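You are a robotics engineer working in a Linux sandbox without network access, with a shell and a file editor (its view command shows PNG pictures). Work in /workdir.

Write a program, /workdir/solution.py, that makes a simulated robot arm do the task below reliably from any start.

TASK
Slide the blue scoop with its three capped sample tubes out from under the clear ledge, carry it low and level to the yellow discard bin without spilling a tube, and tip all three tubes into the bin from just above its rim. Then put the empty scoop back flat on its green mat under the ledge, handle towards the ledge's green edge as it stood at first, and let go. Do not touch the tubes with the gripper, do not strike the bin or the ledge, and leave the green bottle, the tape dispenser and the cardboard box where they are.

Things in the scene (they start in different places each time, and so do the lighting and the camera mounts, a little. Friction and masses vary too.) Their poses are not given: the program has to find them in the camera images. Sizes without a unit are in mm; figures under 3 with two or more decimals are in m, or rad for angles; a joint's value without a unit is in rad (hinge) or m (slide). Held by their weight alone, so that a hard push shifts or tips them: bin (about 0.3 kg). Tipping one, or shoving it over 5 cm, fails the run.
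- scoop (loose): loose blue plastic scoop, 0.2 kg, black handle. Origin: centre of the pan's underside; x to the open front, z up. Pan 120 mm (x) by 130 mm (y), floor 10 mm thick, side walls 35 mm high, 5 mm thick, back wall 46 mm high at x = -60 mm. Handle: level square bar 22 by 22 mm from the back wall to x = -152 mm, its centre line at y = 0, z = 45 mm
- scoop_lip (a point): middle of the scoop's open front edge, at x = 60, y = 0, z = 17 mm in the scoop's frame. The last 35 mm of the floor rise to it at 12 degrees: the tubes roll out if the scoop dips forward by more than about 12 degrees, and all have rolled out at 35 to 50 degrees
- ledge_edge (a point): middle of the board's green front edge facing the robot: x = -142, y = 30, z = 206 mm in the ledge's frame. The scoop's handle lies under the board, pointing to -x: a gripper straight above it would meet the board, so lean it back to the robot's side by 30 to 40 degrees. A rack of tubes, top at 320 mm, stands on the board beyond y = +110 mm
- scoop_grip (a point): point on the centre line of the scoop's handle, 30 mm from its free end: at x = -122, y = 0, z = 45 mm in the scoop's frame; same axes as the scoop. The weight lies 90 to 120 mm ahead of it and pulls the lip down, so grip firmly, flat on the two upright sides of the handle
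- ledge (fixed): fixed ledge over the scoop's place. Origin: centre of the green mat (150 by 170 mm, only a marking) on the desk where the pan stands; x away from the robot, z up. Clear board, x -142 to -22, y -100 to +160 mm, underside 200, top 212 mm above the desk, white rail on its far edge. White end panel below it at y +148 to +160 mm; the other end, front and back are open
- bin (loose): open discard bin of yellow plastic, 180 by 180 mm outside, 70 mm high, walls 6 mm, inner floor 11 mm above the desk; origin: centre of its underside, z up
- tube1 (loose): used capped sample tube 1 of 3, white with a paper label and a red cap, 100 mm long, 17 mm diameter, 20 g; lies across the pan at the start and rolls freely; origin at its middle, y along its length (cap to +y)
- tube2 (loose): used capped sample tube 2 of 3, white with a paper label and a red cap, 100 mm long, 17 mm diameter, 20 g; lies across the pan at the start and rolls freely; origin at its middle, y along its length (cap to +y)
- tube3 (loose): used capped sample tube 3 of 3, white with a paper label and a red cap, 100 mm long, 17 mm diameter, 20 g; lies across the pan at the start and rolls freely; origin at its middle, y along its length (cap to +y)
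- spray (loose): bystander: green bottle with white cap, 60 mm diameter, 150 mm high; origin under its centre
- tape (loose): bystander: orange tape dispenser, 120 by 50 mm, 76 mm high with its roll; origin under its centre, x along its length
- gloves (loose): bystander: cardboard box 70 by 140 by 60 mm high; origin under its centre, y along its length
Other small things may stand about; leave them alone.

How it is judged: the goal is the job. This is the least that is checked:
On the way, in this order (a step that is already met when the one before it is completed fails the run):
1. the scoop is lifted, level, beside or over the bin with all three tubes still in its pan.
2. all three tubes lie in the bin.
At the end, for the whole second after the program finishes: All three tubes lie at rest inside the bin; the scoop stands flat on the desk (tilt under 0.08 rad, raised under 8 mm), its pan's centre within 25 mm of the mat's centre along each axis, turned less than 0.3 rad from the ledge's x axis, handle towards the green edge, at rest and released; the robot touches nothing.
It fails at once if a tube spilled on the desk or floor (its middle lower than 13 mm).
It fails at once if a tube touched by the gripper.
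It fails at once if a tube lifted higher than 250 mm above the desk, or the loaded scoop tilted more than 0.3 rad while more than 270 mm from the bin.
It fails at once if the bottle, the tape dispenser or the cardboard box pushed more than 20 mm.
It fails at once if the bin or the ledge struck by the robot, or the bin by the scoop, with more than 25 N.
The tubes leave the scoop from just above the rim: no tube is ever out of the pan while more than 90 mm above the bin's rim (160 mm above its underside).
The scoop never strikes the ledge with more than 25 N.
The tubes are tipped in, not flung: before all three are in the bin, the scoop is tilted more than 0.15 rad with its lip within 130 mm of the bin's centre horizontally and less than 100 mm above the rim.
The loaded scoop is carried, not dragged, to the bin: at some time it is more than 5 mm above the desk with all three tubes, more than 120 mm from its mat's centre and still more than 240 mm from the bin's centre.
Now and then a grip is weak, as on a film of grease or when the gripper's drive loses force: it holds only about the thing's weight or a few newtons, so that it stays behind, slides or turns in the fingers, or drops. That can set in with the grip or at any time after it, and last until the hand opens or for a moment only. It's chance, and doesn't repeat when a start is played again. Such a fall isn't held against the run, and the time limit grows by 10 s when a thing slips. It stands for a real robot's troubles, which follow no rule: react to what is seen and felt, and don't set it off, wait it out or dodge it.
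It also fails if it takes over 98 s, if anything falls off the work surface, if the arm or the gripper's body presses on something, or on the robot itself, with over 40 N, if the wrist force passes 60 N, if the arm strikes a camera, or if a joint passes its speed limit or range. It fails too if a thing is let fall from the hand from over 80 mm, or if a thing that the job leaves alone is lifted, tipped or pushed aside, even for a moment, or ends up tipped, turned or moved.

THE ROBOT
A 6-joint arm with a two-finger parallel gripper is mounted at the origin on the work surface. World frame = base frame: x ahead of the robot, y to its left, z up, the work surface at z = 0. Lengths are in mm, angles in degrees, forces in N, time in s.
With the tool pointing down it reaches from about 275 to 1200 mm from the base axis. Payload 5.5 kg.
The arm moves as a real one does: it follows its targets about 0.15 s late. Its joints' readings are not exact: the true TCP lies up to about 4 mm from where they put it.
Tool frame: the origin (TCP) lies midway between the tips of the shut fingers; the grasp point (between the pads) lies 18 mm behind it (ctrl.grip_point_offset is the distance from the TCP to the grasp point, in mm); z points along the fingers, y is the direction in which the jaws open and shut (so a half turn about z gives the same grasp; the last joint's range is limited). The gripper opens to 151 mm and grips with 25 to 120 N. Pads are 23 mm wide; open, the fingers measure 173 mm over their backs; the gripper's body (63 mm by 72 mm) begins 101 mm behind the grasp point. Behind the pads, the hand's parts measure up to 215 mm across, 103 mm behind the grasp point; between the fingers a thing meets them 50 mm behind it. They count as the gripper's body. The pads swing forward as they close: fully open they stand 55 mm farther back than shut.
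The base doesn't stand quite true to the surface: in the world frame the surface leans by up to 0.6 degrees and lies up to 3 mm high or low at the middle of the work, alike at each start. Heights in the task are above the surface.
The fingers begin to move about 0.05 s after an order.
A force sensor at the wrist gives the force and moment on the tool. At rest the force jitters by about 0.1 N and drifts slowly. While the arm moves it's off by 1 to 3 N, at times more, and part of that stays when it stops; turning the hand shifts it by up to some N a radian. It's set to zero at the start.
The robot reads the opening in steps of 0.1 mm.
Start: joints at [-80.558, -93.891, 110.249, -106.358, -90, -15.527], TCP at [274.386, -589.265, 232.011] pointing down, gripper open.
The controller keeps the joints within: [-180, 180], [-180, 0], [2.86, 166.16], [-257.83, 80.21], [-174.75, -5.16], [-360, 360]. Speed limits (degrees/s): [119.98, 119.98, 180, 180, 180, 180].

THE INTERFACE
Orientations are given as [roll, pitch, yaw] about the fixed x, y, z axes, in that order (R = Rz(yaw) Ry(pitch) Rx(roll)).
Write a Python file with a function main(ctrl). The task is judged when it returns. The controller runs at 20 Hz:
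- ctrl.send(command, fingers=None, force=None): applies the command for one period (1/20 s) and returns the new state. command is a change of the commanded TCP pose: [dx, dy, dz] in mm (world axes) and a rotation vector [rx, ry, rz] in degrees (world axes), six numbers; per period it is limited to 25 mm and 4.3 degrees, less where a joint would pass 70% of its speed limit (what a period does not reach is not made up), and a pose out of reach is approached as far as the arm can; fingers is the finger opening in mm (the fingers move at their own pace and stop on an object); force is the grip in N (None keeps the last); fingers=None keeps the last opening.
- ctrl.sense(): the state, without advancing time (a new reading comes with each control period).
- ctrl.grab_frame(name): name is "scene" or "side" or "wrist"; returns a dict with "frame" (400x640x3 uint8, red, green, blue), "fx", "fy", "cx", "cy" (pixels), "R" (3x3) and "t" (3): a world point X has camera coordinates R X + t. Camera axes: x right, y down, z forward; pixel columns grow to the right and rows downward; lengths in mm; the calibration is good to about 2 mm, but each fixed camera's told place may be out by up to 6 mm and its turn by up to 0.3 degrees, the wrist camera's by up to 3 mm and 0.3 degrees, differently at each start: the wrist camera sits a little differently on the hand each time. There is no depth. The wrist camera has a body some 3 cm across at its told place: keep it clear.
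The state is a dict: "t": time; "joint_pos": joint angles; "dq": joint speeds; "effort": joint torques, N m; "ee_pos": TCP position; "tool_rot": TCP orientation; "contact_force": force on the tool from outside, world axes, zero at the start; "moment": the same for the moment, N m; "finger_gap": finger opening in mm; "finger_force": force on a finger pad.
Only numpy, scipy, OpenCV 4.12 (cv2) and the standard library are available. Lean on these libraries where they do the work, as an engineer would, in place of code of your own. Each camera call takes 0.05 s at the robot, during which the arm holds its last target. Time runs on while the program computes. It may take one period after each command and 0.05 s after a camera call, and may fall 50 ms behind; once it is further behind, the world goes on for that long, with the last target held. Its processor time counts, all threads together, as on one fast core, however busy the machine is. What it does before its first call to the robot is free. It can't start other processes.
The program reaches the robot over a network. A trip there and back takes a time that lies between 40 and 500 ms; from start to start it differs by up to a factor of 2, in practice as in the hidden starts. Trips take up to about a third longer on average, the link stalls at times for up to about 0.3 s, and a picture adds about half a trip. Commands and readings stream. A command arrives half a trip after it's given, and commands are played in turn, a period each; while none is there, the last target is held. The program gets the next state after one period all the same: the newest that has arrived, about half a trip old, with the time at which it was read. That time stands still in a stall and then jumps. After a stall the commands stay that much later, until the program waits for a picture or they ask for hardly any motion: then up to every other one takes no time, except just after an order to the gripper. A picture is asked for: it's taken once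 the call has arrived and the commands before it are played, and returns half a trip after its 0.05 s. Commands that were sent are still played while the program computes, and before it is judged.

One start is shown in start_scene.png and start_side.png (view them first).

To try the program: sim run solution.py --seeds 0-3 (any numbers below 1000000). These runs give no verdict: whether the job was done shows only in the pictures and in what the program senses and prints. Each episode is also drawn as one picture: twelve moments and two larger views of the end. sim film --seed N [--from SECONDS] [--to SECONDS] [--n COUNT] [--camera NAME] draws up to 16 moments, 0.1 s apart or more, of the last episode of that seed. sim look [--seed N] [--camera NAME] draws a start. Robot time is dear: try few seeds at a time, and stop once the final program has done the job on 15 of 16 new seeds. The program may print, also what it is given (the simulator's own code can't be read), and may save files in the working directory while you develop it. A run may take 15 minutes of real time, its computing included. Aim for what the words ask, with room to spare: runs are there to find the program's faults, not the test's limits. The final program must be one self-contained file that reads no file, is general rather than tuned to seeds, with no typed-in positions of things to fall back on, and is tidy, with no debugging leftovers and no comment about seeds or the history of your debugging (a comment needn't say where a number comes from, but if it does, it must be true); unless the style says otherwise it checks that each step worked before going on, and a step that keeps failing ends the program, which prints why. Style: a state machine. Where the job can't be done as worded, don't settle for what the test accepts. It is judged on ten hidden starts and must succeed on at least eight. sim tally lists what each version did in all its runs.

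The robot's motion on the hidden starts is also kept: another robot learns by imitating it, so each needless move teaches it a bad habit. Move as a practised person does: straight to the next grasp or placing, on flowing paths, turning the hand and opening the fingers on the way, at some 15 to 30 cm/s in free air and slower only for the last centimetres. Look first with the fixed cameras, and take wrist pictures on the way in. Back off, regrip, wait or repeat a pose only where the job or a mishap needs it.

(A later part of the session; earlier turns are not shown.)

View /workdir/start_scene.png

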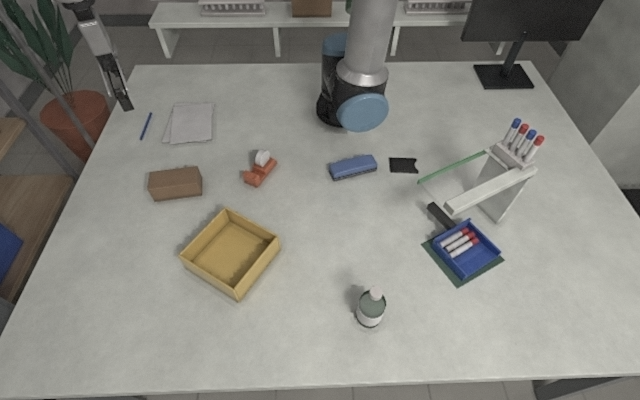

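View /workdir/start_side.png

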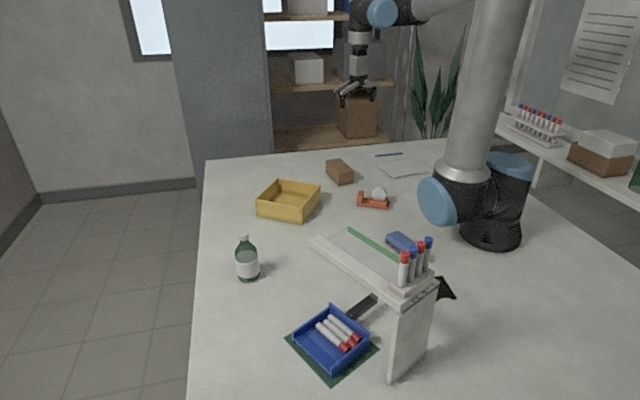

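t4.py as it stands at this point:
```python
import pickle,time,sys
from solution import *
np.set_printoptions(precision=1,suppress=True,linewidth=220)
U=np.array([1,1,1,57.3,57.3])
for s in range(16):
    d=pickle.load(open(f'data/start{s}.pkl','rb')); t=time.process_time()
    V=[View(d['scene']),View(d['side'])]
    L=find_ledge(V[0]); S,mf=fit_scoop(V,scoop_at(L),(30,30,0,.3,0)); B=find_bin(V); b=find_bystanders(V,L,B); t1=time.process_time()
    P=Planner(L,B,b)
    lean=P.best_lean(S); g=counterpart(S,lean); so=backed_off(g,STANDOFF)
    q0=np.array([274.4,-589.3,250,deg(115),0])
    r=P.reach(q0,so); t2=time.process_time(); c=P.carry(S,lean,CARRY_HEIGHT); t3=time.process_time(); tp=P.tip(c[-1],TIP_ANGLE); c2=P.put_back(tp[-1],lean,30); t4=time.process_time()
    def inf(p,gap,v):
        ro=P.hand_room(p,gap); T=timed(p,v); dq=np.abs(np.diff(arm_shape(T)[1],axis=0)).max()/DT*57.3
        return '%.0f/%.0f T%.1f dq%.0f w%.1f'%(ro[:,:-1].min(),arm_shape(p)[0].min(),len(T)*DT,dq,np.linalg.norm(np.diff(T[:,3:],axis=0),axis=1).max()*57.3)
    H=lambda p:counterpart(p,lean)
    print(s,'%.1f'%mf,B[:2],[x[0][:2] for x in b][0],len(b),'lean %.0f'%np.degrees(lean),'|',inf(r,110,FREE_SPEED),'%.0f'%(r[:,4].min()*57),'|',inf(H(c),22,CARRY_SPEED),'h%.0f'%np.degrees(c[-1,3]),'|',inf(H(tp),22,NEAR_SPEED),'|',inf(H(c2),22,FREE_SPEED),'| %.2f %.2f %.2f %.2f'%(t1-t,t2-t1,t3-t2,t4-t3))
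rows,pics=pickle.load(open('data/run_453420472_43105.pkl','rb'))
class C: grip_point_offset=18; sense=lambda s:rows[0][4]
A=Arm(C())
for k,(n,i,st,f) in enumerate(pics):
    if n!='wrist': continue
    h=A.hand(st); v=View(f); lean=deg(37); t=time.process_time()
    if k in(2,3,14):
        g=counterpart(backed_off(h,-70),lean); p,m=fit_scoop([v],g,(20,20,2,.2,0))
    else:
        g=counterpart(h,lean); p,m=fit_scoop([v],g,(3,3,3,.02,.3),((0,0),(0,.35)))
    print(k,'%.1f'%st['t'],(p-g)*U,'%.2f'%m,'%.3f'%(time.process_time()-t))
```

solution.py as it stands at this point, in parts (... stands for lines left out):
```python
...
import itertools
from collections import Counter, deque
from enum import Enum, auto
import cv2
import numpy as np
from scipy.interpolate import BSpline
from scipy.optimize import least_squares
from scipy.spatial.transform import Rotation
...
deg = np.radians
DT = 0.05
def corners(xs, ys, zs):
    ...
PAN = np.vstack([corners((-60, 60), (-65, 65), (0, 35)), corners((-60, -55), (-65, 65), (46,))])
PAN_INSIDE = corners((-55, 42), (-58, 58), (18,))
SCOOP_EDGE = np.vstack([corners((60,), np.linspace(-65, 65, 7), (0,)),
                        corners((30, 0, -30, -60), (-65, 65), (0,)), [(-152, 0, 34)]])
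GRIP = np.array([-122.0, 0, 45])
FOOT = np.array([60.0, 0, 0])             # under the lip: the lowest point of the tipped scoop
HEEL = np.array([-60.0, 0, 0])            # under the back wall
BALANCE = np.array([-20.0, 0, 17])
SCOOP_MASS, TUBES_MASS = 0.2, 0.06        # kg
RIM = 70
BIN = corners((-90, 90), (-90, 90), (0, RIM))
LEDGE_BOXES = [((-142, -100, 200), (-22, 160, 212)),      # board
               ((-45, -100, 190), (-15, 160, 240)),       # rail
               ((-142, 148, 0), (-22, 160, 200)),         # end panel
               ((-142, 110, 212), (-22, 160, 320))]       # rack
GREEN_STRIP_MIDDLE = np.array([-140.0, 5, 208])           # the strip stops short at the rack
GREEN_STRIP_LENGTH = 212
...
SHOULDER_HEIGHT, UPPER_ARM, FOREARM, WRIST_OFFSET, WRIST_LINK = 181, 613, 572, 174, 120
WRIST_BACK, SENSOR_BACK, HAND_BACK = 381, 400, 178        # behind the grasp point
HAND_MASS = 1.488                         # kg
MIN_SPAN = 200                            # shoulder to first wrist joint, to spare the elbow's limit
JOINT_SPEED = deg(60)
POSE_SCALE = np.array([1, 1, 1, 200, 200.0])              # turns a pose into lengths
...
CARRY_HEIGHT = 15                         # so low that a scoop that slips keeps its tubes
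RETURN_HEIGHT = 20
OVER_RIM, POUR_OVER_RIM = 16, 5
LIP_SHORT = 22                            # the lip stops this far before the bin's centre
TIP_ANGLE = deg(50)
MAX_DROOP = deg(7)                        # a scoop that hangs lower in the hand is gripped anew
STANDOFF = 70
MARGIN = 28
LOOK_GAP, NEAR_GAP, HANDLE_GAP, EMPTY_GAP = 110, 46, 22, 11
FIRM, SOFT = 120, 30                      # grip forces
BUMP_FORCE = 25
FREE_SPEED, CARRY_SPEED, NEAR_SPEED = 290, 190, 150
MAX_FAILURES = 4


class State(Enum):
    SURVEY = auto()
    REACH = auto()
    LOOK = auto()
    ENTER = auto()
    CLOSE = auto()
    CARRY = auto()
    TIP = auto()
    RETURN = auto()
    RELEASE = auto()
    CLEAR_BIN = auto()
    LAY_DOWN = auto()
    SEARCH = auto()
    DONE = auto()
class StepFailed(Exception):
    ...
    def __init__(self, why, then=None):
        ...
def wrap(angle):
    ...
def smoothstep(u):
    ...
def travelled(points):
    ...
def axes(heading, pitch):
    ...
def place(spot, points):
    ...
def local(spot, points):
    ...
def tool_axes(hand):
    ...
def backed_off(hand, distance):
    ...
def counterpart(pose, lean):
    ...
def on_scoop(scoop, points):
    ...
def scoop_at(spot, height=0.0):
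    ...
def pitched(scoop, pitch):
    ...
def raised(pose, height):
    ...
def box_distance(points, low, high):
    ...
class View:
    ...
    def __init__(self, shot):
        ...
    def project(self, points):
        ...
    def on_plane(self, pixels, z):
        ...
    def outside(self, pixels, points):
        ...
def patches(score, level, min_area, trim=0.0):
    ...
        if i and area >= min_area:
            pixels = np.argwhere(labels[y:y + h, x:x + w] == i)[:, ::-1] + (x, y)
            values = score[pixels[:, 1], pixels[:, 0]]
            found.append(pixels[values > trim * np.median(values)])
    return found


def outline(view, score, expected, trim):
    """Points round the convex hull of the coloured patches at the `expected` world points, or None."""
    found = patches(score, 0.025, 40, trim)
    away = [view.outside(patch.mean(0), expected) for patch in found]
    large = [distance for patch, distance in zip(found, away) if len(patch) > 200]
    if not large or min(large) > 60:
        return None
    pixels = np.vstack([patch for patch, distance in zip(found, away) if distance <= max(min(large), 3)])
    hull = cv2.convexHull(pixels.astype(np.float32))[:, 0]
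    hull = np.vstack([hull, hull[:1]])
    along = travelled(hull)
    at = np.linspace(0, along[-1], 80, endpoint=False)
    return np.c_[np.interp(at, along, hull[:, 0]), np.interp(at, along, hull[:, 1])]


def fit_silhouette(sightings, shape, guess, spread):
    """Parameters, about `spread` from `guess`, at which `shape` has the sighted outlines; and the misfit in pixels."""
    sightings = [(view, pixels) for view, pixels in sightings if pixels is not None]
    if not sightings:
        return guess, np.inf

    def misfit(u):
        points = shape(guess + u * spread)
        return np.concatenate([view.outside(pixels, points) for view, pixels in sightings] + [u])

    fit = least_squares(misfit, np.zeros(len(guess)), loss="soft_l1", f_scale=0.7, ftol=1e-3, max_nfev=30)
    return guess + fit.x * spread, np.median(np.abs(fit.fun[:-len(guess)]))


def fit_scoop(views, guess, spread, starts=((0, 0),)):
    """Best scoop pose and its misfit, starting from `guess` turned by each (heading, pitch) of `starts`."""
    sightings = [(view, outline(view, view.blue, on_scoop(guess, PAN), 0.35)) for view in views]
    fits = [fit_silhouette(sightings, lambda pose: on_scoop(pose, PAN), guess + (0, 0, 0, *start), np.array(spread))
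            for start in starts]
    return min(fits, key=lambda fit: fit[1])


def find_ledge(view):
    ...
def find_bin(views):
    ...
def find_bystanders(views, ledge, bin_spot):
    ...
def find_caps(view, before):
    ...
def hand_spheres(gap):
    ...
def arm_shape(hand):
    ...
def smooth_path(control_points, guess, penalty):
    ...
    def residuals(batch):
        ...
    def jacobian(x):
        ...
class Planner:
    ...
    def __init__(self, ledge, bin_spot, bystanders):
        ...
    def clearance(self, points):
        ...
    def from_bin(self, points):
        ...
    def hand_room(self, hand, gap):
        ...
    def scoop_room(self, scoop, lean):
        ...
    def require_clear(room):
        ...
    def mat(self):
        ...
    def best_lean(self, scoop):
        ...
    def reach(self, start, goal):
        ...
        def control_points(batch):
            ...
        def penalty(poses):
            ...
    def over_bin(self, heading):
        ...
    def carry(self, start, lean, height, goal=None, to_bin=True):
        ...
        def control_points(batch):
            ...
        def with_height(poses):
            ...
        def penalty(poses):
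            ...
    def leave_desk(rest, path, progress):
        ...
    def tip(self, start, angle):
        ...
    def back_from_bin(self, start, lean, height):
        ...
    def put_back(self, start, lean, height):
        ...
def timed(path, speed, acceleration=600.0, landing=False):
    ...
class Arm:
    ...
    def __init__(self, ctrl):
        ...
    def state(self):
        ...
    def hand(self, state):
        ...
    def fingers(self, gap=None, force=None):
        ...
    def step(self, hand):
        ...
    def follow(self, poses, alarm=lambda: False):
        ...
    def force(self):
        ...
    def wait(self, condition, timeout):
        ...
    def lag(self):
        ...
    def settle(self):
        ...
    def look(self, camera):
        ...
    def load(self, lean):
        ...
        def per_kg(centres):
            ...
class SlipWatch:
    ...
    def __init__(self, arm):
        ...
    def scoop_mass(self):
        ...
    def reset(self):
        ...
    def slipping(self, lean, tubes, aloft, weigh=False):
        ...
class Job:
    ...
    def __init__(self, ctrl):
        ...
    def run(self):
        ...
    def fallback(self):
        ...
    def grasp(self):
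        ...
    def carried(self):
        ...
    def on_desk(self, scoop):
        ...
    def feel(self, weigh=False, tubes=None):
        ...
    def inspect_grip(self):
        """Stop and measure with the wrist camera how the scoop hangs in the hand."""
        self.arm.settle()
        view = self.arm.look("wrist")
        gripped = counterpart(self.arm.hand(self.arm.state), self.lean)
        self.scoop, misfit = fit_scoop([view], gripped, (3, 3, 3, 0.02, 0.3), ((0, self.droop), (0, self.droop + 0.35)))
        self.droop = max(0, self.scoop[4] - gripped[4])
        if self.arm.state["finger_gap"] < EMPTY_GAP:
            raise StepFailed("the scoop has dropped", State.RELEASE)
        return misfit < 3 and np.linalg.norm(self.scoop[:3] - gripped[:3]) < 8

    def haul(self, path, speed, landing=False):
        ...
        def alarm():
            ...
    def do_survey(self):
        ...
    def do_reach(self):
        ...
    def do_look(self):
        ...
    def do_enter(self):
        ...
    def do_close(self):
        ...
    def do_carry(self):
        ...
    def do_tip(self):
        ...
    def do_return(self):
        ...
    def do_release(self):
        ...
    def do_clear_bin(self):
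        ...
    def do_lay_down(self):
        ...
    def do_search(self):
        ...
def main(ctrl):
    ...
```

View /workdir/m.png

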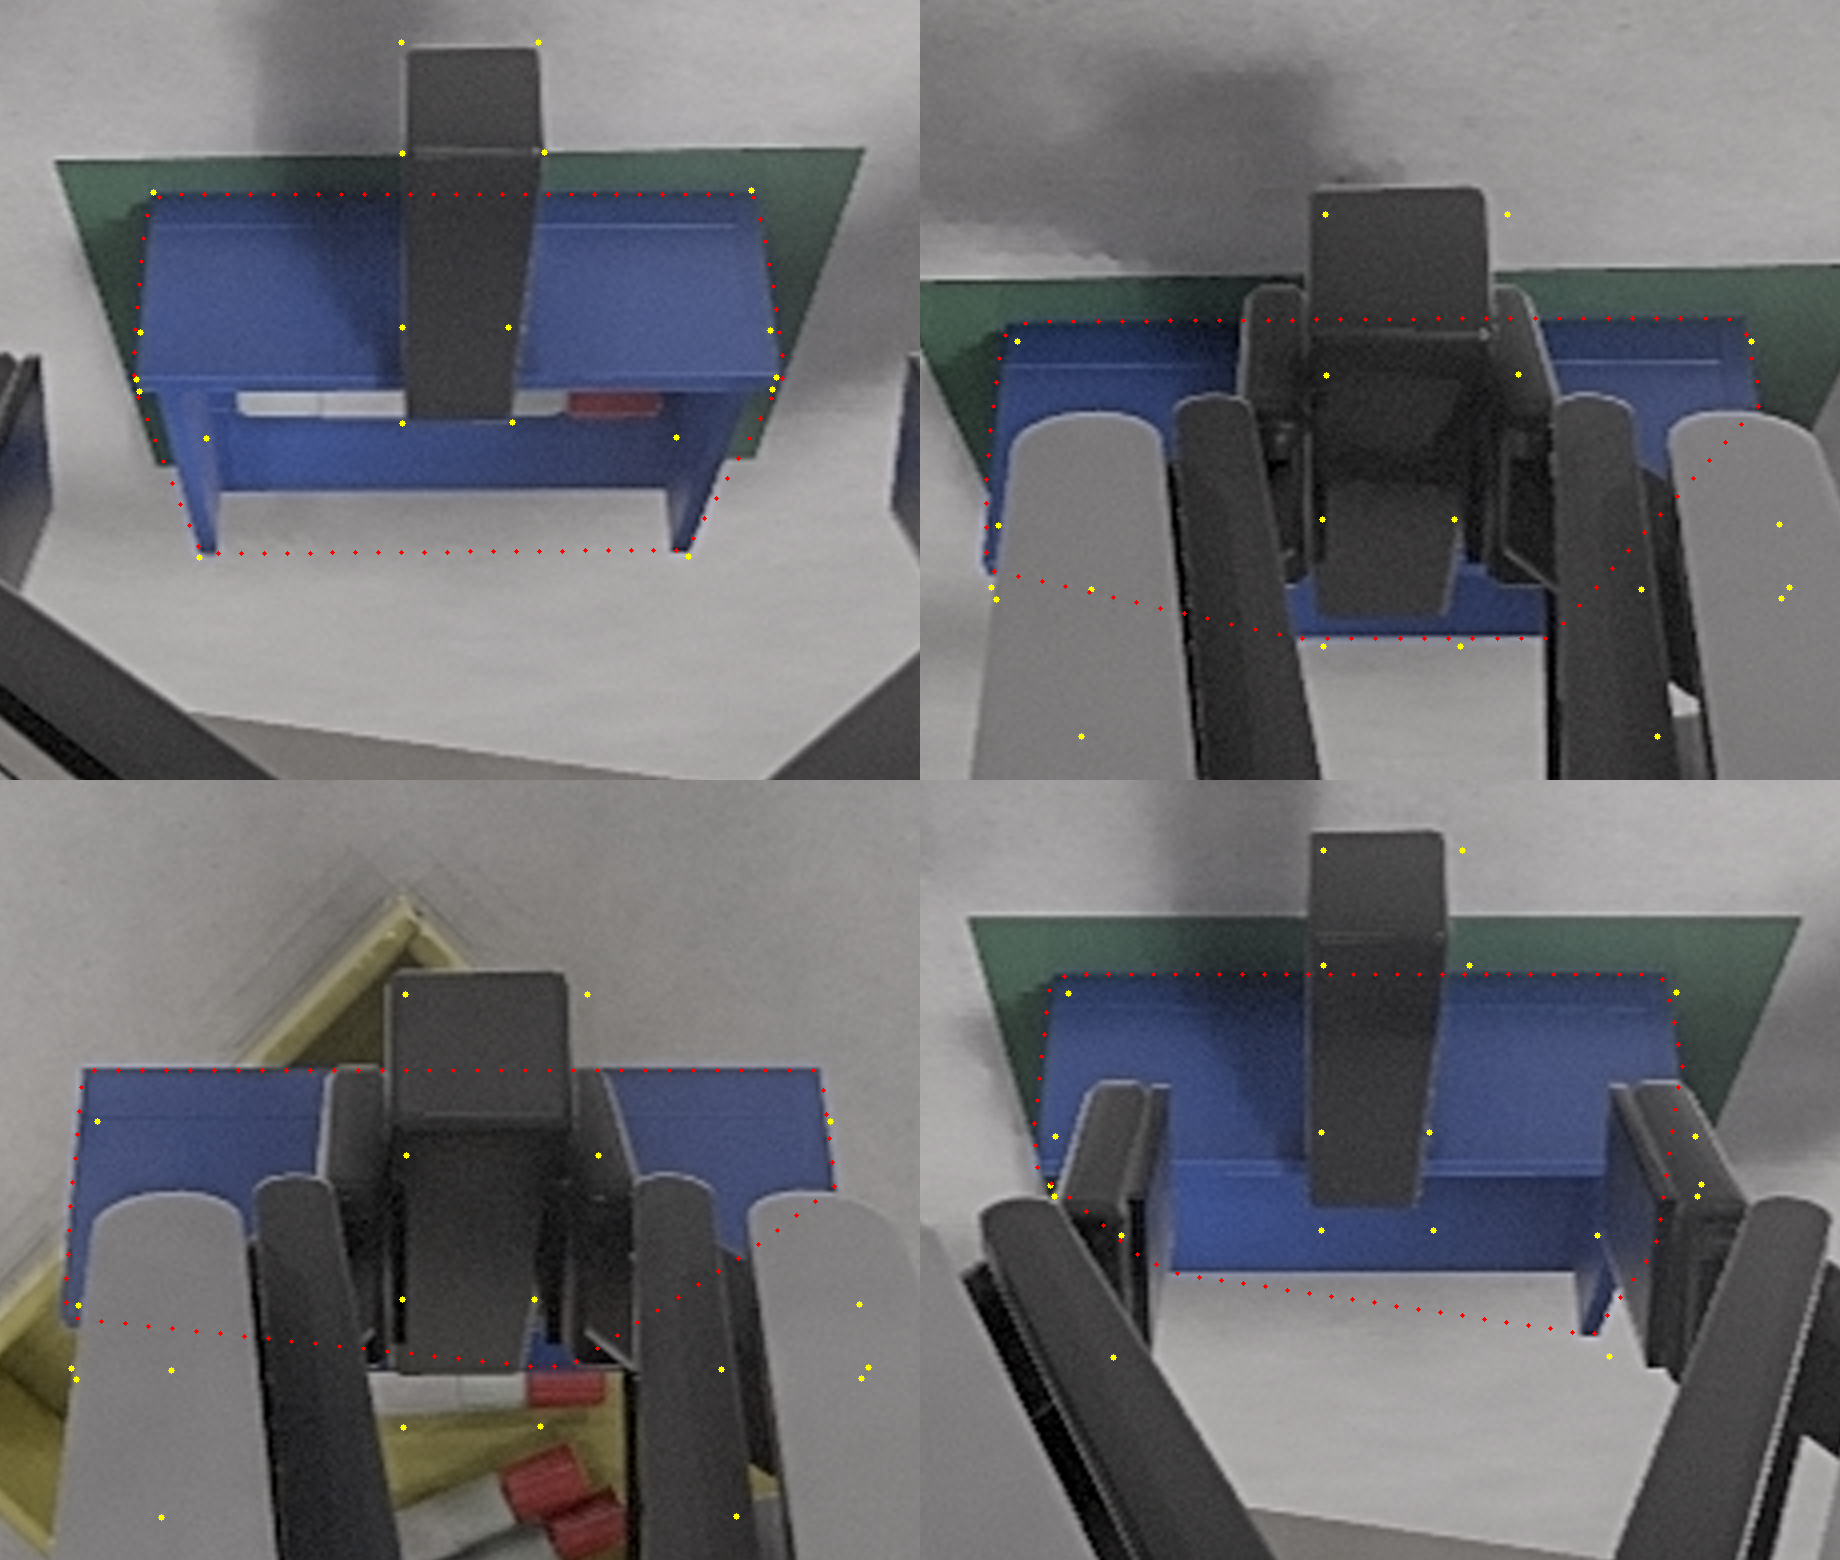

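```bash
cd /workdir; python3 - <<'E'
s=open('solution.py').read()
s=s.replace('''def fit_scoop(views, guess, spread, starts=((0, 0),)):
    """Best scoop pose and its misfit, starting from `guess` turned by each (heading, pitch) of `starts`."""
    sightings = [(view, outline(view, view.blue, on_scoop(guess, PAN), 0.35)) for view in views]
''','''def fit_scoop(views, guess, spread, starts=((0, 0),), last_row=np.inf):
    """Best scoop pose and its misfit, starting from `guess` turned by each (heading, pitch) of `starts`."""
    sightings = [(view, outline(view, view.blue, on_scoop(guess, PAN), 0.35, last_row)) for view in views]
''')
s=s.replace('''def outline(view, score, expected, trim):
    """Points round the convex hull of the coloured patches at the `expected` world points, or None."""''','''def outline(view, score, expected, trim, last_row=np.inf):
    """Points round the convex hull of the coloured patches at the `expected` world points, down to `last_row`."""''')
s=s.replace('''    if not large or min(large) > 60:
        return None''','''    if not large or min(large) > 60:
        return np.empty((0, 2))''')
s=s.replace('''    return np.c_[np.interp(at, along, hull[:, 0]), np.interp(at, along, hull[:, 1])]
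''','''    points = np.c_[np.interp(at, along, hull[:, 0]), np.interp(at, along, hull[:, 1])]
    return points[points[:, 1] < last_row]
''')
s=s.replace("if pixels is not None]","if len(pixels) > 10]")
s=s.replace('''        self.scoop, misfit = fit_scoop([view], gripped, (3, 3, 3, 0.02, 0.3), ((0, self.droop), (0, self.droop + 0.35)))
''','''        fingers_row = view.project(gripped[:3])[1] + 12
        self.scoop, misfit = fit_scoop([view], gripped, (1, 1, 1, 0.02, 0.3), ((0, 0), (0, 0.4)), fingers_row)
''').replace("= 110, 46, 22, 11","= 120, 46, 22, 11")
open('solution.py','w').write(s)
t=open('t4.py').read()
t=t.replace("fit_scoop([v],g,(3,3,3,.02,.3),((0,0),(0,.35)))","fit_scoop([v],g,(1,1,1,.02,.3),((0,0),(0,.4)),v.project(g[:3])[1]+12); print(v.project(g[:3]))").replace("range(16)","range(0)")
open('t4b.py','w').write(t)
E
OMP_NUM_THREADS=1 python3 t4b.py
cat > hook.py <<'E'

np.set_printoptions(precision=1,suppress=True,linewidth=200)
_U=np.array([1,1,1,57.3,57.3])
_fs=fit_scoop
def fit_scoop(views,guess,*a,**k):
    p,m=_fs(views,guess,*a,**k); print('    fit',len(views),p*_U,'d',(p-guess)*_U,'m %.2f'%m); return p,m
def main(c0):
    c=_Log(c0); c=_wrap(c); j=Job(c); c.job=j
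    for st in State:
        n='do_'+st.name.lower()
        if hasattr(j,n):
            def mk(f,n):
                def g():
                    c.tag=n; c.since=len(c.rows); print('%.1f'%j.arm.state['t'],n,'droop %.1f m %.3f'%(j.droop*57.3,j.watch.scoop_mass())); return f()
                return g
            setattr(j,n,mk(getattr(j,n),n[3:]))
    try: j.run()
    finally:
        if j.plan: print('ledge',j.plan.ledge*[1,1,57.3],'desk %.1f lean %.0f'%(j.plan.desk,j.lean*57.3),'off',local(j.plan.ledge,on_scoop(j.scoop,np.zeros(3))))
        c.save()
def _wrap(c): return c
E
cat solution.py logw.py hook.py > dev.py; sim run dev.py --seeds 2-4
```

```text
2 4.5 [-0.6 -1.6 -4.4  0.4  0. ] 0.75 0.011
3 5.8 [  8.7   1.9 -12.    1.8   0. ] 1.80 0.011
[341.4 231.6]
4 7.4 [-0.1 -0.5  0.3  0.5  3. ] 0.12 0.014
[341.5 231.7]
5 8.9 [-0.2 -3.1  0.3  0.5  2.5] 0.11 0.016
[341.4 231.7]
6 13.4 [-0.1 -4.  -0.2  0.6  4.9] 0.11 0.015
[341.4 231.7]
9 16.6 [-1.4 -1.9  0.  -0.1  7.3] 0.04 0.021
[341.4 231.6]
12 22.7 [-0.2 -2.3  0.3 -0.7  3.1] 0.08 0.015
[341.8 233.3]
13 24.8 [ 0.6  6.8 -3.3 -0.3 19.9] 0.17 0.025
seed 2: ran (18.68 s, 0.32 s of it while the program computed)
  peaks (forces smoothed over 0.04 s; joint_speed as a share of its limit): {'wrist_N': 7.08, 'joint_speed': 0.5}
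  printed:
    0.0 survey droop 0.0 m 0.200
        fit 2 [471.9 250.9  45.   -1.1   0. ] d [ 3.9 29.6  0.  -7.3  0. ] m 1.63
    0.5 reach droop 0.0 m 0.200
    4.7 look droop 0.0 m 0.200
        fit 1 [467.6 244.3  40.5  -0.6   0. ] d [-4.3 -6.6 -4.5  0.5  0. ] m 0.37
    5.1 enter droop 0.0 m 0.200
    5.9 close droop 0.0 m 0.200
    6.3 carry droop 0.0 m 0.200
    9.5 tip droop 0.0 m 0.233
        fit 1 [ 567.1 -222.5  238.5  -45.3   52.6] d [ 0.5  0.2 -0.2 -0.1  2.6] m 0.01
    12.1 return droop 2.6 m 0.233
    15.6 release droop 2.6 m 0.233
    16.9 look droop 2.6 m 0.233
        fit 1 [464.1 215.7  39.7   6.3   0. ] d [ 0.5 -0.1 -0.8  0.   0. ] m 0.51
    The scoop is back on its mat, emptied into the bin.
    ledge [584.9 229.1   6.3] desk -4.5 lean 36 off [ 0.5 -0.1 -5.3]
    LOG data/run_968814068_104549.pkl
seed 3: ran (18.34 s, 0.38 s of it while the program computed)
  peaks (forces smoothed over 0.04 s; joint_speed as a share of its limit): {'wrist_N': 9.04, 'joint_speed': 0.41}
  printed:
    0.0 survey droop 0.0 m 0.200
        fit 2 [450.2 196.2  45.   13.2   0. ] d [-14.3  10.    0.   -4.6   0. ] m 0.46
    0.5 reach droop 0.0 m 0.200
    4.4 look droop 0.0 m 0.200
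        fit 1 [449.6 196.1  39.   13.7   0. ] d [-0.5 -0.1 -6.   0.4  0. ] m 0.48
    4.7 enter droop 0.0 m 0.200
    5.6 close droop 0.0 m 0.200
    6.1 carry droop 0.0 m 0.200
    9.0 tip droop 0.0 m 0.251
        fit 1 [ 555.1 -201.1  236.5  -40.5   51.5] d [-0.1 -0.3 -0.6  0.2  1.5] m 0.02
    11.9 return droop 1.5 m 0.251
    14.9 release droop 1.5 m 0.251
    16.5 look droop 1.5 m 0.251
        fit 1 [465.4 186.5  38.6  17.6   0. ] d [ 1.6 -0.5 -0.4 -0.3  0. ] m 0.43
    The scoop is back on its mat, emptied into the bin.
    ledge [579.9 224.4  17.9] desk -6.0 lean 32 off [ 1.4 -1.6 -6.4]
    LOG data/run_973230005_92562.pkl
seed 4: ran (19.48 s, 0.23 s of it while the program computed)
  peaks (forces smoothed over 0.04 s; joint_speed as a share of its limit): {'wrist_N': 9.28, 'joint_speed': 0.5}
  printed:
    0.0 survey droop 0.0 m 0.200
        fit 2 [507.5 257.8  45.    1.2   0. ] d [ 7.3  4.8  0.  -4.2  0. ] m 1.14
    0.6 reach droop 0.0 m 0.200
    4.8 look droop 0.0 m 0.200
        fit 1 [510.2 255.3  36.6   1.2   0. ] d [ 2.7 -2.5 -8.4 -0.1  0. ] m 0.70
    5.3 enter droop 0.0 m 0.200
    6.2 close droop 0.0 m 0.200
    6.7 carry droop 0.0 m 0.200
    9.9 tip droop 0.0 m 0.214
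        fit 1 [ 592.9 -242.8  234.6  -54.5   55. ] d [-0.3 -0.7 -0.2  0.1  5. ] m 0.13
    12.7 return droop 5.0 m 0.214
    16.4 release droop 5.0 m 0.214
    17.7 look droop 5.0 m 0.214
        fit 1 [503.9 249.5  36.3   5.5   0. ] d [ 1.  -0.9 -0.3  0.   0. ] m 0.67
    The scoop is back on its mat, emptied into the bin.
    ledge [624.3 262.    5.5] desk -8.4 lean 38 off [ 0.9 -0.9 -8.7]
    LOG data/run_971673304_60836.pkl
seed 2 drawn, picture: /workdir/pics/film_22_2.png
seed 3 drawn, picture: /workdir/pics/film_22_3.png
seed 4 drawn, picture: /workdir/pics/film_22_4.png
3 run
```

View /workdir/pics/film_22_3.png

```bash
cd /workdir; cat > an2.py <<'E'
import pickle,sys
from solution import *
np.set_printoptions(precision=1,suppress=True,linewidth=200)
rows,pics=pickle.load(open(sys.argv[1],'rb')); lean=deg(float(sys.argv[2])); k=int(sys.argv[3]) if len(sys.argv)>3 else 2
class C: grip_point_offset=18; sense=lambda s:rows[0][4]
A=Arm(C())
for i,(tag,cmd,f,F,r) in enumerate(rows):
    if r['t']>A.state['t']: A.readings.append(r)
    if tag in('reach',) or i%k: continue
    l=A.load(lean); h=A.hand(r)
    print(i,tag,'%.2f'%r['t'],h*[1,1,1,57.3,57.3],'F',r['contact_force'],'%.1f %.0f'%(r['finger_gap'],r['finger_force']),'M %.2f perkg %.2f m %.3f'%(l[0],l[1],l[0]/l[1]) if l else None)
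E
python3 an2.py data/run_971673304_60836.pkl 38 3
cat > t6.py <<'E'
import pickle,time,sys,glob
from solution import *
ims=[]
for fn in sorted(glob.glob('data/run_9*')):
  rows,pics=pickle.load(open(fn,'rb'))
  class C: grip_point_offset=18; sense=lambda s:rows[0][4]
  A=Arm(C()); row=[]
  for k in (2,4,5):
    n,i,st,f=pics[k]; h=A.hand(st); v=View(f); 
    im=cv2.resize(f['frame'][...,::-1],None,fx=3,fy=3,interpolation=cv2.INTER_CUBIC)
    if k!=4:
      g=counterpart(backed_off(h,-70),h[4]); g,m=fit_scoop([v],g,(20,20,2,.2,0))
      for M in (PAN,corners((-152,-60),(-11,11),(34,56))):
        for p in v.project(on_scoop(g,M)): cv2.circle(im,tuple(((p+.5)*3).astype(int)),2,(0,255,255),-1)
    row.append(im[380:880,660:1320])
  ims.append(np.hstack(row))
cv2.imwrite('m.png',np.vstack(ims))
E
python3 t6.py
```

View /workdir/m.png

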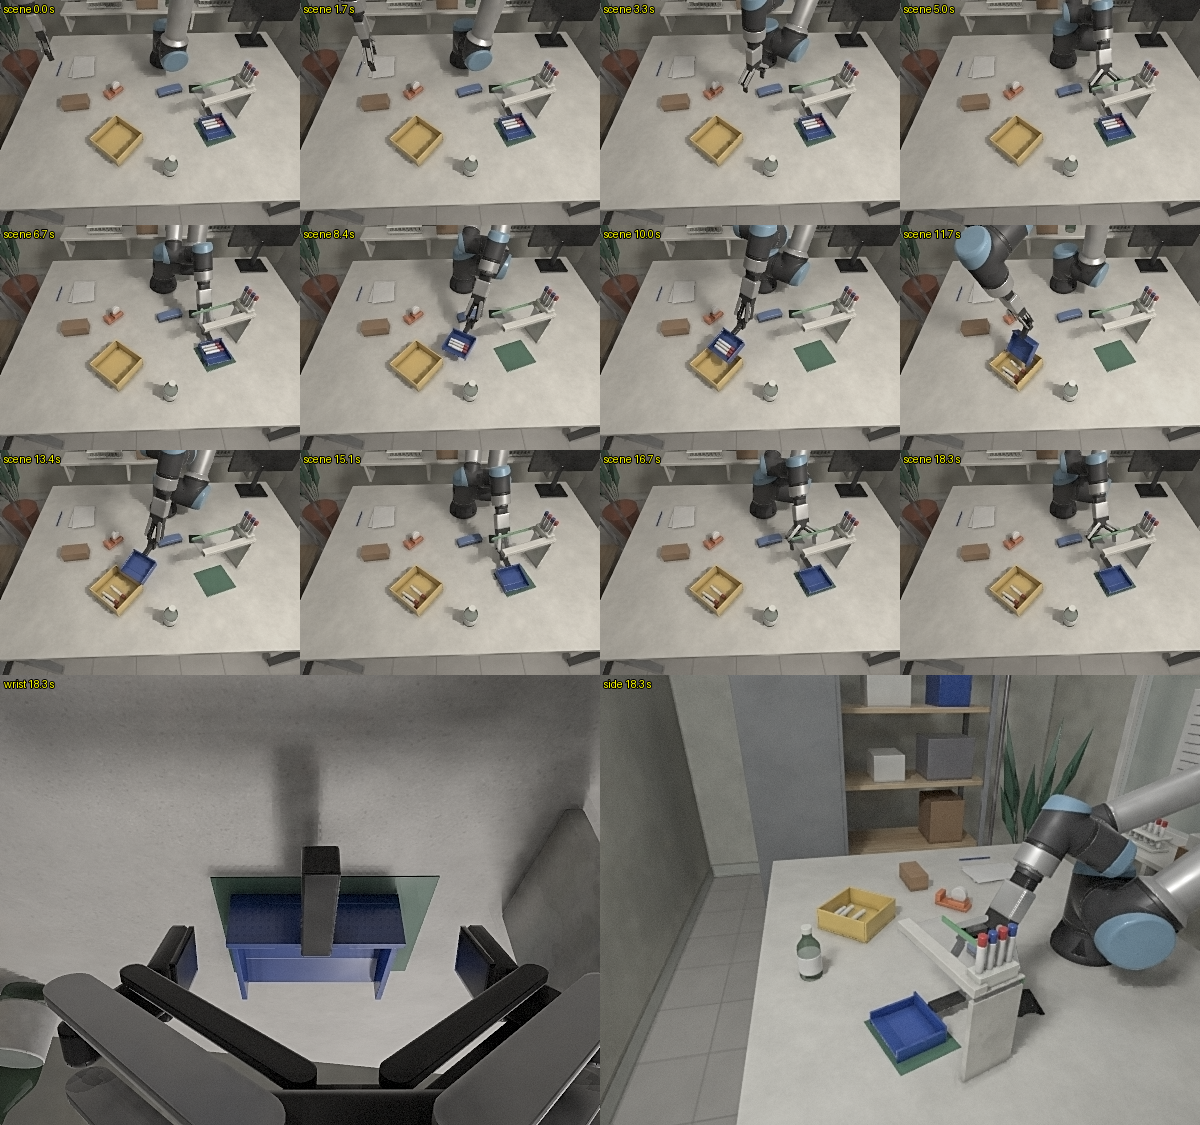

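```text
81 enter 5.36 [464.2 256.6 100.1   1.3  37.9] F [ 0.8  3.5 -0.3] 120.0 0 None
84 enter 5.51 [464.4 256.8 100.2   1.2  38. ] F [ 1.1  3.3 -0. ] 120.0 0 M -0.07 perkg 3.41 m -0.019
87 enter 5.64 [464.8 256.8  99.5   1.2  38. ] F [ 1.2  3.7 -0.3] 100.4 0 M -0.10 perkg 3.44 m -0.029
90 enter 5.80 [468.2 256.4  94.4   1.2  38. ] F [0.7 3.2 0.5] 75.0 0 M -0.05 perkg 3.39 m -0.015
93 enter 5.95 [476.7 255.8  82.    1.2  38. ] F [ 0.3  2.7 -0.6] 51.1 0 M -0.07 perkg 3.40 m -0.021
96 enter 6.11 [489.1 255.3  64.7   1.2  38. ] F [ 0.7  3.2 -0.7] 46.0 0 M -0.05 perkg 3.44 m -0.014
99 close 6.25 [500.3 255.2  49.7   1.2  38. ] F [ 1.1  3.2 -0.6] 46.0 0 M -0.06 perkg 3.44 m -0.018
102 close 6.41 [507.7 255.2  39.6   1.2  38. ] F [ 1.9  3.  -1.1] 46.0 0 M -0.05 perkg 3.43 m -0.014
105 close 6.54 [509.7 255.3  37.2   1.2  38. ] F [ 1.3  3.2 -0.5] 31.7 0 M -0.05 perkg 3.40 m -0.014
108 close 6.65 [510.2 255.3  37.    1.2  38. ] F [-1.   2.7  5.7] 18.2 121 M -0.07 perkg 3.48 m -0.019
111 carry 6.85 [510.4 255.4  37.    1.2  38. ] F [1.3 3.5 1.6] 18.1 121 M -0.80 perkg 3.39 m -0.237
114 carry 7.01 [510.2 255.3  36.9   1.2  38. ] F [ 2.   3.2 -0.4] 20.0 63 M -0.29 perkg 3.43 m -0.083
117 carry 7.15 [510.  254.8  39.3   1.1  38. ] F [ 1.5  3.5 -2.3] 20.0 63 M 0.29 perkg 3.52 m 0.082
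120 carry 7.31 [510.4 247.1  45.8   0.1  38. ] F [ 2.   4.5 -1.4] 20.0 62 M 0.33 perkg 3.44 m 0.096
123 carry 7.44 [511.2 230.7  49.9  -2.1  38. ] F [ 0.4  3.8 -3.3] 18.0 124 M 0.89 perkg 3.36 m 0.266
126 carry 7.58 [512.3 208.1  51.1  -5.1  38. ] F [ 0.6  3.3 -3.5] 18.0 124 M 0.91 perkg 3.37 m 0.271
129 carry 7.72 [513.6 184.3  51.2  -8.2  37.9] F [ 1.7  3.6 -3.2] 18.0 124 M 0.92 perkg 3.43 m 0.268
132 carry 7.91 [515.3 153.2  51.3 -12.3  37.9] F [ 1.5  4.6 -3. ] 18.0 124 M 0.88 perkg 3.42 m 0.259
135 carry 8.06 [516.8 127.8  51.2 -15.7  37.9] F [ 2.1  3.2 -3.4] 18.0 124 M 0.92 perkg 3.40 m 0.270
138 carry 8.20 [518.4 103.8  51.2 -18.9  37.9] F [ 2.   2.9 -3.7] 18.0 124 M 0.95 perkg 3.39 m 0.280
141 carry 8.36 [520.3  77.   51.3 -22.4  38. ] F [ 1.6  4.3 -3.5] 18.0 124 M 0.94 perkg 3.41 m 0.275
144 carry 8.50 [521.9  53.   51.2 -25.6  37.9] F [ 0.5  3.5 -3.7] 18.0 124 M 0.94 perkg 3.40 m 0.278
147 carry 8.64 [523.5  30.   51.3 -28.7  37.9] F [ 2.5  2.7 -3.9] 18.0 124 M 0.94 perkg 3.40 m 0.278
150 carry 8.76 [524.8  12.8  51.4 -31.   37.9] F [ 2.5  3.4 -4.4] 18.0 124 M 0.90 perkg 3.39 m 0.266
153 carry 8.96 [526.1  -9.5  62.7 -34.   37.9] F [ 3.3  3.8 -4.3] 18.0 124 M 0.99 perkg 3.62 m 0.272
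156 carry 9.10 [527.3 -22.3  81.5 -35.7  37.9] F [ 2.8  3.3 -2.5] 18.0 124 M 0.83 perkg 3.34 m 0.249
159 carry 9.23 [528.1 -33.8 100.4 -37.3  37.9] F [ 3.   2.8 -3. ] 18.0 124 M 0.94 perkg 3.45 m 0.274
162 carry 9.35 [529.  -45.  114.4 -38.8  38. ] F [ 2.2  3.8 -1.2] 18.0 124 M 0.92 perkg 3.21 m 0.288
165 carry 9.54 [530.2 -68.9 121.6 -42.1  38. ] F [ 2.2  3.6 -2.2] 18.0 124 M 0.95 perkg 3.40 m 0.279
168 carry 9.70 [531.6 -94.3 122.1 -45.5  38. ] F [ 2.2  3.  -2.9] 18.0 124 M 0.94 perkg 3.42 m 0.275
171 carry 9.84 [ 532.9 -118.   122.2  -48.7   37.9] F [ 2.7  3.2 -2.8] 18.0 124 M 0.93 perkg 3.40 m 0.274
174 tip 9.99 [ 534.3 -140.9  122.3  -51.8   38. ] F [ 2.6  2.2 -2.8] 18.0 124 M 0.94 perkg 3.31 m 0.283
177 tip 10.15 [ 535.1 -155.6  122.2  -53.8   38. ] F [ 2.6  2.3 -3.1] 18.0 124 M 0.91 perkg 3.30 m 0.274
180 tip 10.31 [ 535.3 -160.2  122.3  -54.4   37.9] F [ 2.9  3.  -3.6] 18.0 124 M 0.95 perkg 3.35 m 0.284
183 tip 10.44 [ 535.5 -161.3  124.5  -54.5   37. ] F [ 2.1  3.8 -4.3] 18.0 124 M 0.92 perkg 3.43 m 0.269
186 tip 10.59 [ 537.5 -163.7  132.9  -54.5   34.1] F [ 2.2  3.4 -4.4] 18.0 124 M 0.94 perkg 3.36 m 0.279
189 tip 10.76 [ 541.1 -168.4  147.5  -54.5   29.4] F [ 2.7  2.7 -3.7] 18.0 124 M 0.90 perkg 3.09 m 0.290
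192 tip 10.89 [ 544.4 -173.   159.5  -54.5   25.3] F [ 2.4  3.6 -2.7] 18.0 124 M 0.79 perkg 2.65 m 0.299
195 tip 11.06 [ 549.1 -179.7  173.7  -54.5   20.1] F [ 2.7  4.  -2.4] 18.0 124 M 0.70 perkg 2.36 m 0.298
198 tip 11.20 [ 553.7 -186.3  185.2  -54.5   15.7] F [ 2.9  3.1 -2.7] 18.0 125 M 0.80 perkg 2.03 m 0.395
201 tip 11.35 [ 559.3 -194.1  196.4  -54.5   11. ] F [ 2.4  2.8 -2.6] 18.0 125 M -0.09 perkg 1.64 m -0.052
204 tip 11.48 [ 564.6 -201.7  205.5  -54.5    6.8] F [ 3.8  3.5 -3.4] 18.0 125 M 0.25 perkg 1.27 m 0.196
207 tip 11.64 [ 571.6 -211.5  215.1  -54.5    1.8] F [ 4.1  2.6 -3. ] 18.0 125 M 0.18 perkg 0.89 m 0.197
210 tip 11.80 [ 579.1 -222.1  223.4  -54.5   -3.2] F [ 3.8  2.7 -1.9] 18.0 125 M 0.10 perkg 0.47 m 0.214
213 tip 11.96 [ 586.7 -232.8  230.1  -54.5   -8. ] F [ 3.8  1.7 -1.2] 18.0 125 M -0.01 perkg 0.07 m -0.087
216 return 12.83 [ 593.2 -242.1  234.8  -54.6  -12. ] F [ 3.7  2.7 -2.3] 18.0 125 None
219 return 12.98 [ 593.2 -242.1  234.8  -54.6  -12. ] F [ 3.6  2.9 -1.9] 18.0 125 M -0.10 perkg -0.38 m 0.262
222 return 13.12 [ 593.  -241.8  234.9  -54.5  -11.9] F [ 4.   2.2 -2.5] 18.0 125 M -0.11 perkg -0.39 m 0.277
225 return 13.28 [ 591.2 -238.   236.4  -54.4  -10.8] F [ 4.1  1.6 -2.5] 18.0 125 M -0.12 perkg -0.46 m 0.260
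228 return 13.43 [ 586.2 -226.9  240.4  -53.8   -7.6] F [ 4.6  2.2 -2.2] 18.0 125 M -0.09 perkg -0.24 m 0.380
231 return 13.58 [ 577.8 -208.5  242.1  -52.8   -2.1] F [ 2.9  3.1 -1.6] 18.0 125 M 0.02 perkg 0.26 m 0.093
234 return 13.72 [ 570.1 -192.4  237.6  -51.9    2.8] F [ 3.1  2.3 -1.3] 18.0 125 M 0.12 perkg 0.66 m 0.184
237 return 13.88 [ 560.2 -170.9  223.3  -50.5    9.7] F [ 3.1  2.7 -2.2] 18.0 125 M 0.20 perkg 1.14 m 0.174
240 return 14.03 [ 549.9 -148.2  203.7  -48.7   17.3] F [ 1.6  3.3 -1.4] 18.0 125 M 0.35 perkg 1.76 m 0.196
243 return 14.16 [ 541.4 -128.1  184.4  -46.8   24.1] F [ 3.4  4.2 -2.3] 18.0 125 M 0.46 perkg 2.31 m 0.200
246 return 14.31 [ 532.9 -104.9  162.5  -44.2   31.2] F [ 2.   4.6 -4.2] 18.0 125 M 0.60 perkg 2.85 m 0.209
249 return 14.48 [524.5 -78.5 145.9 -40.6  36.4] F [ 1.8  3.7 -3.1] 18.0 125 M 0.64 perkg 3.32 m 0.194
252 return 14.62 [521.1 -61.4 141.9 -37.9  37.6] F [ 1.9  4.2 -1. ] 18.0 125 M 0.66 perkg 3.38 m 0.195
255 return 14.78 [519.2 -44.3 127.7 -35.1  38. ] F [ 2.1  2.4 -1.6] 18.0 125 M 0.64 perkg 3.16 m 0.202
258 return 14.93 [517.3 -29.  102.1 -32.7  38. ] F [ 1.8  3.4 -3.5] 18.0 125 M 0.67 perkg 3.37 m 0.198
261 return 15.07 [515.3 -16.1  82.2 -30.6  37.9] F [ 1.8  3.2 -4.6] 18.0 125 M 0.74 perkg 3.61 m 0.205
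264 return 15.21 [513.5  -1.7  73.6 -28.3  37.9] F [ 2.8  2.7 -3.5] 18.0 125 M 0.70 perkg 3.59 m 0.195
267 return 15.38 [511.4  25.7  72.  -24.1  37.9] F [ 2.7  3.  -2.7] 18.0 125 M 0.68 perkg 3.35 m 0.202
270 return 15.53 [509.8  59.5  71.9 -19.2  37.9] F [ 1.7  2.4 -3.1] 18.0 125 M 0.69 perkg 3.36 m 0.206
273 return 15.67 [509.   93.3  71.9 -14.5  37.9] F [ 1.9  2.6 -3.3] 18.0 125 M 0.69 perkg 3.40 m 0.202
276 return 15.83 [507.7 136.8  72.   -8.8  38. ] F [ 0.4  3.7 -2.9] 18.0 125 M 0.68 perkg 3.37 m 0.202
279 return 15.96 [506.1 165.8  72.   -5.1  38. ] F [ 1.3  2.9 -3.8] 18.0 125 M 0.68 perkg 3.41 m 0.200
282 return 16.13 [503.7 204.5  71.8  -0.2  38. ] F [ 0.7  3.4 -2.7] 18.0 125 M 0.70 perkg 3.40 m 0.204
285 return 16.28 [502.9 228.2  67.6   2.8  38. ] F [ 0.5  3.7 -1.6] 18.0 125 M 0.66 perkg 3.27 m 0.202
288 return 16.42 [502.8 241.4  56.1   4.4  38. ] F [ 0.5  4.  -2.4] 18.0 125 M 0.65 perkg 3.40 m 0.192
291 release 16.57 [503.3 248.4  44.4   5.2  38.1] F [-0.1  1.4  6. ] 18.0 126 M -0.65 perkg 3.58 m -0.180
294 release 16.73 [503.8 250.   39.1   5.4  38.1] F [-1.5  1.6  7.6] 18.0 127 M -2.83 perkg 3.45 m -0.821
297 release 16.82 [503.9 250.2  38.2   5.5  38.2] F [2.9 2.2 5.2] 19.7 73 M -3.52 perkg 3.43 m -1.027
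300 release 17.03 [502.9 250.3  36.7   5.5  38. ] F [ 0.4  2.7 -0.1] 52.3 0 M -0.04 perkg 3.46 m -0.013
303 release 17.17 [502.9 250.3  36.7   5.5  38. ] F [ 0.1  2.9 -0.2] 73.6 0 M -0.04 perkg 3.42 m -0.013
306 release 17.33 [501.9 250.2  37.8   5.5  38. ] F [ 0.8  3.4 -0.7] 100.3 0 M -0.05 perkg 3.43 m -0.013
309 release 17.43 [499.1 249.9  41.3   5.5  38. ] F [ 0.9  2.9 -1.1] 116.2 0 M -0.05 perkg 3.40 m -0.014
312 release 17.61 [488.  248.9  55.9   5.5  38. ] F [ 1.5  3.1 -0.4] 120.0 0 M -0.07 perkg 3.47 m -0.020
315 release 17.74 [477.  247.9  70.2   5.5  38. ] F [ 1.7  2.9 -0.4] 120.0 0 M -0.08 perkg 3.43 m -0.023
```

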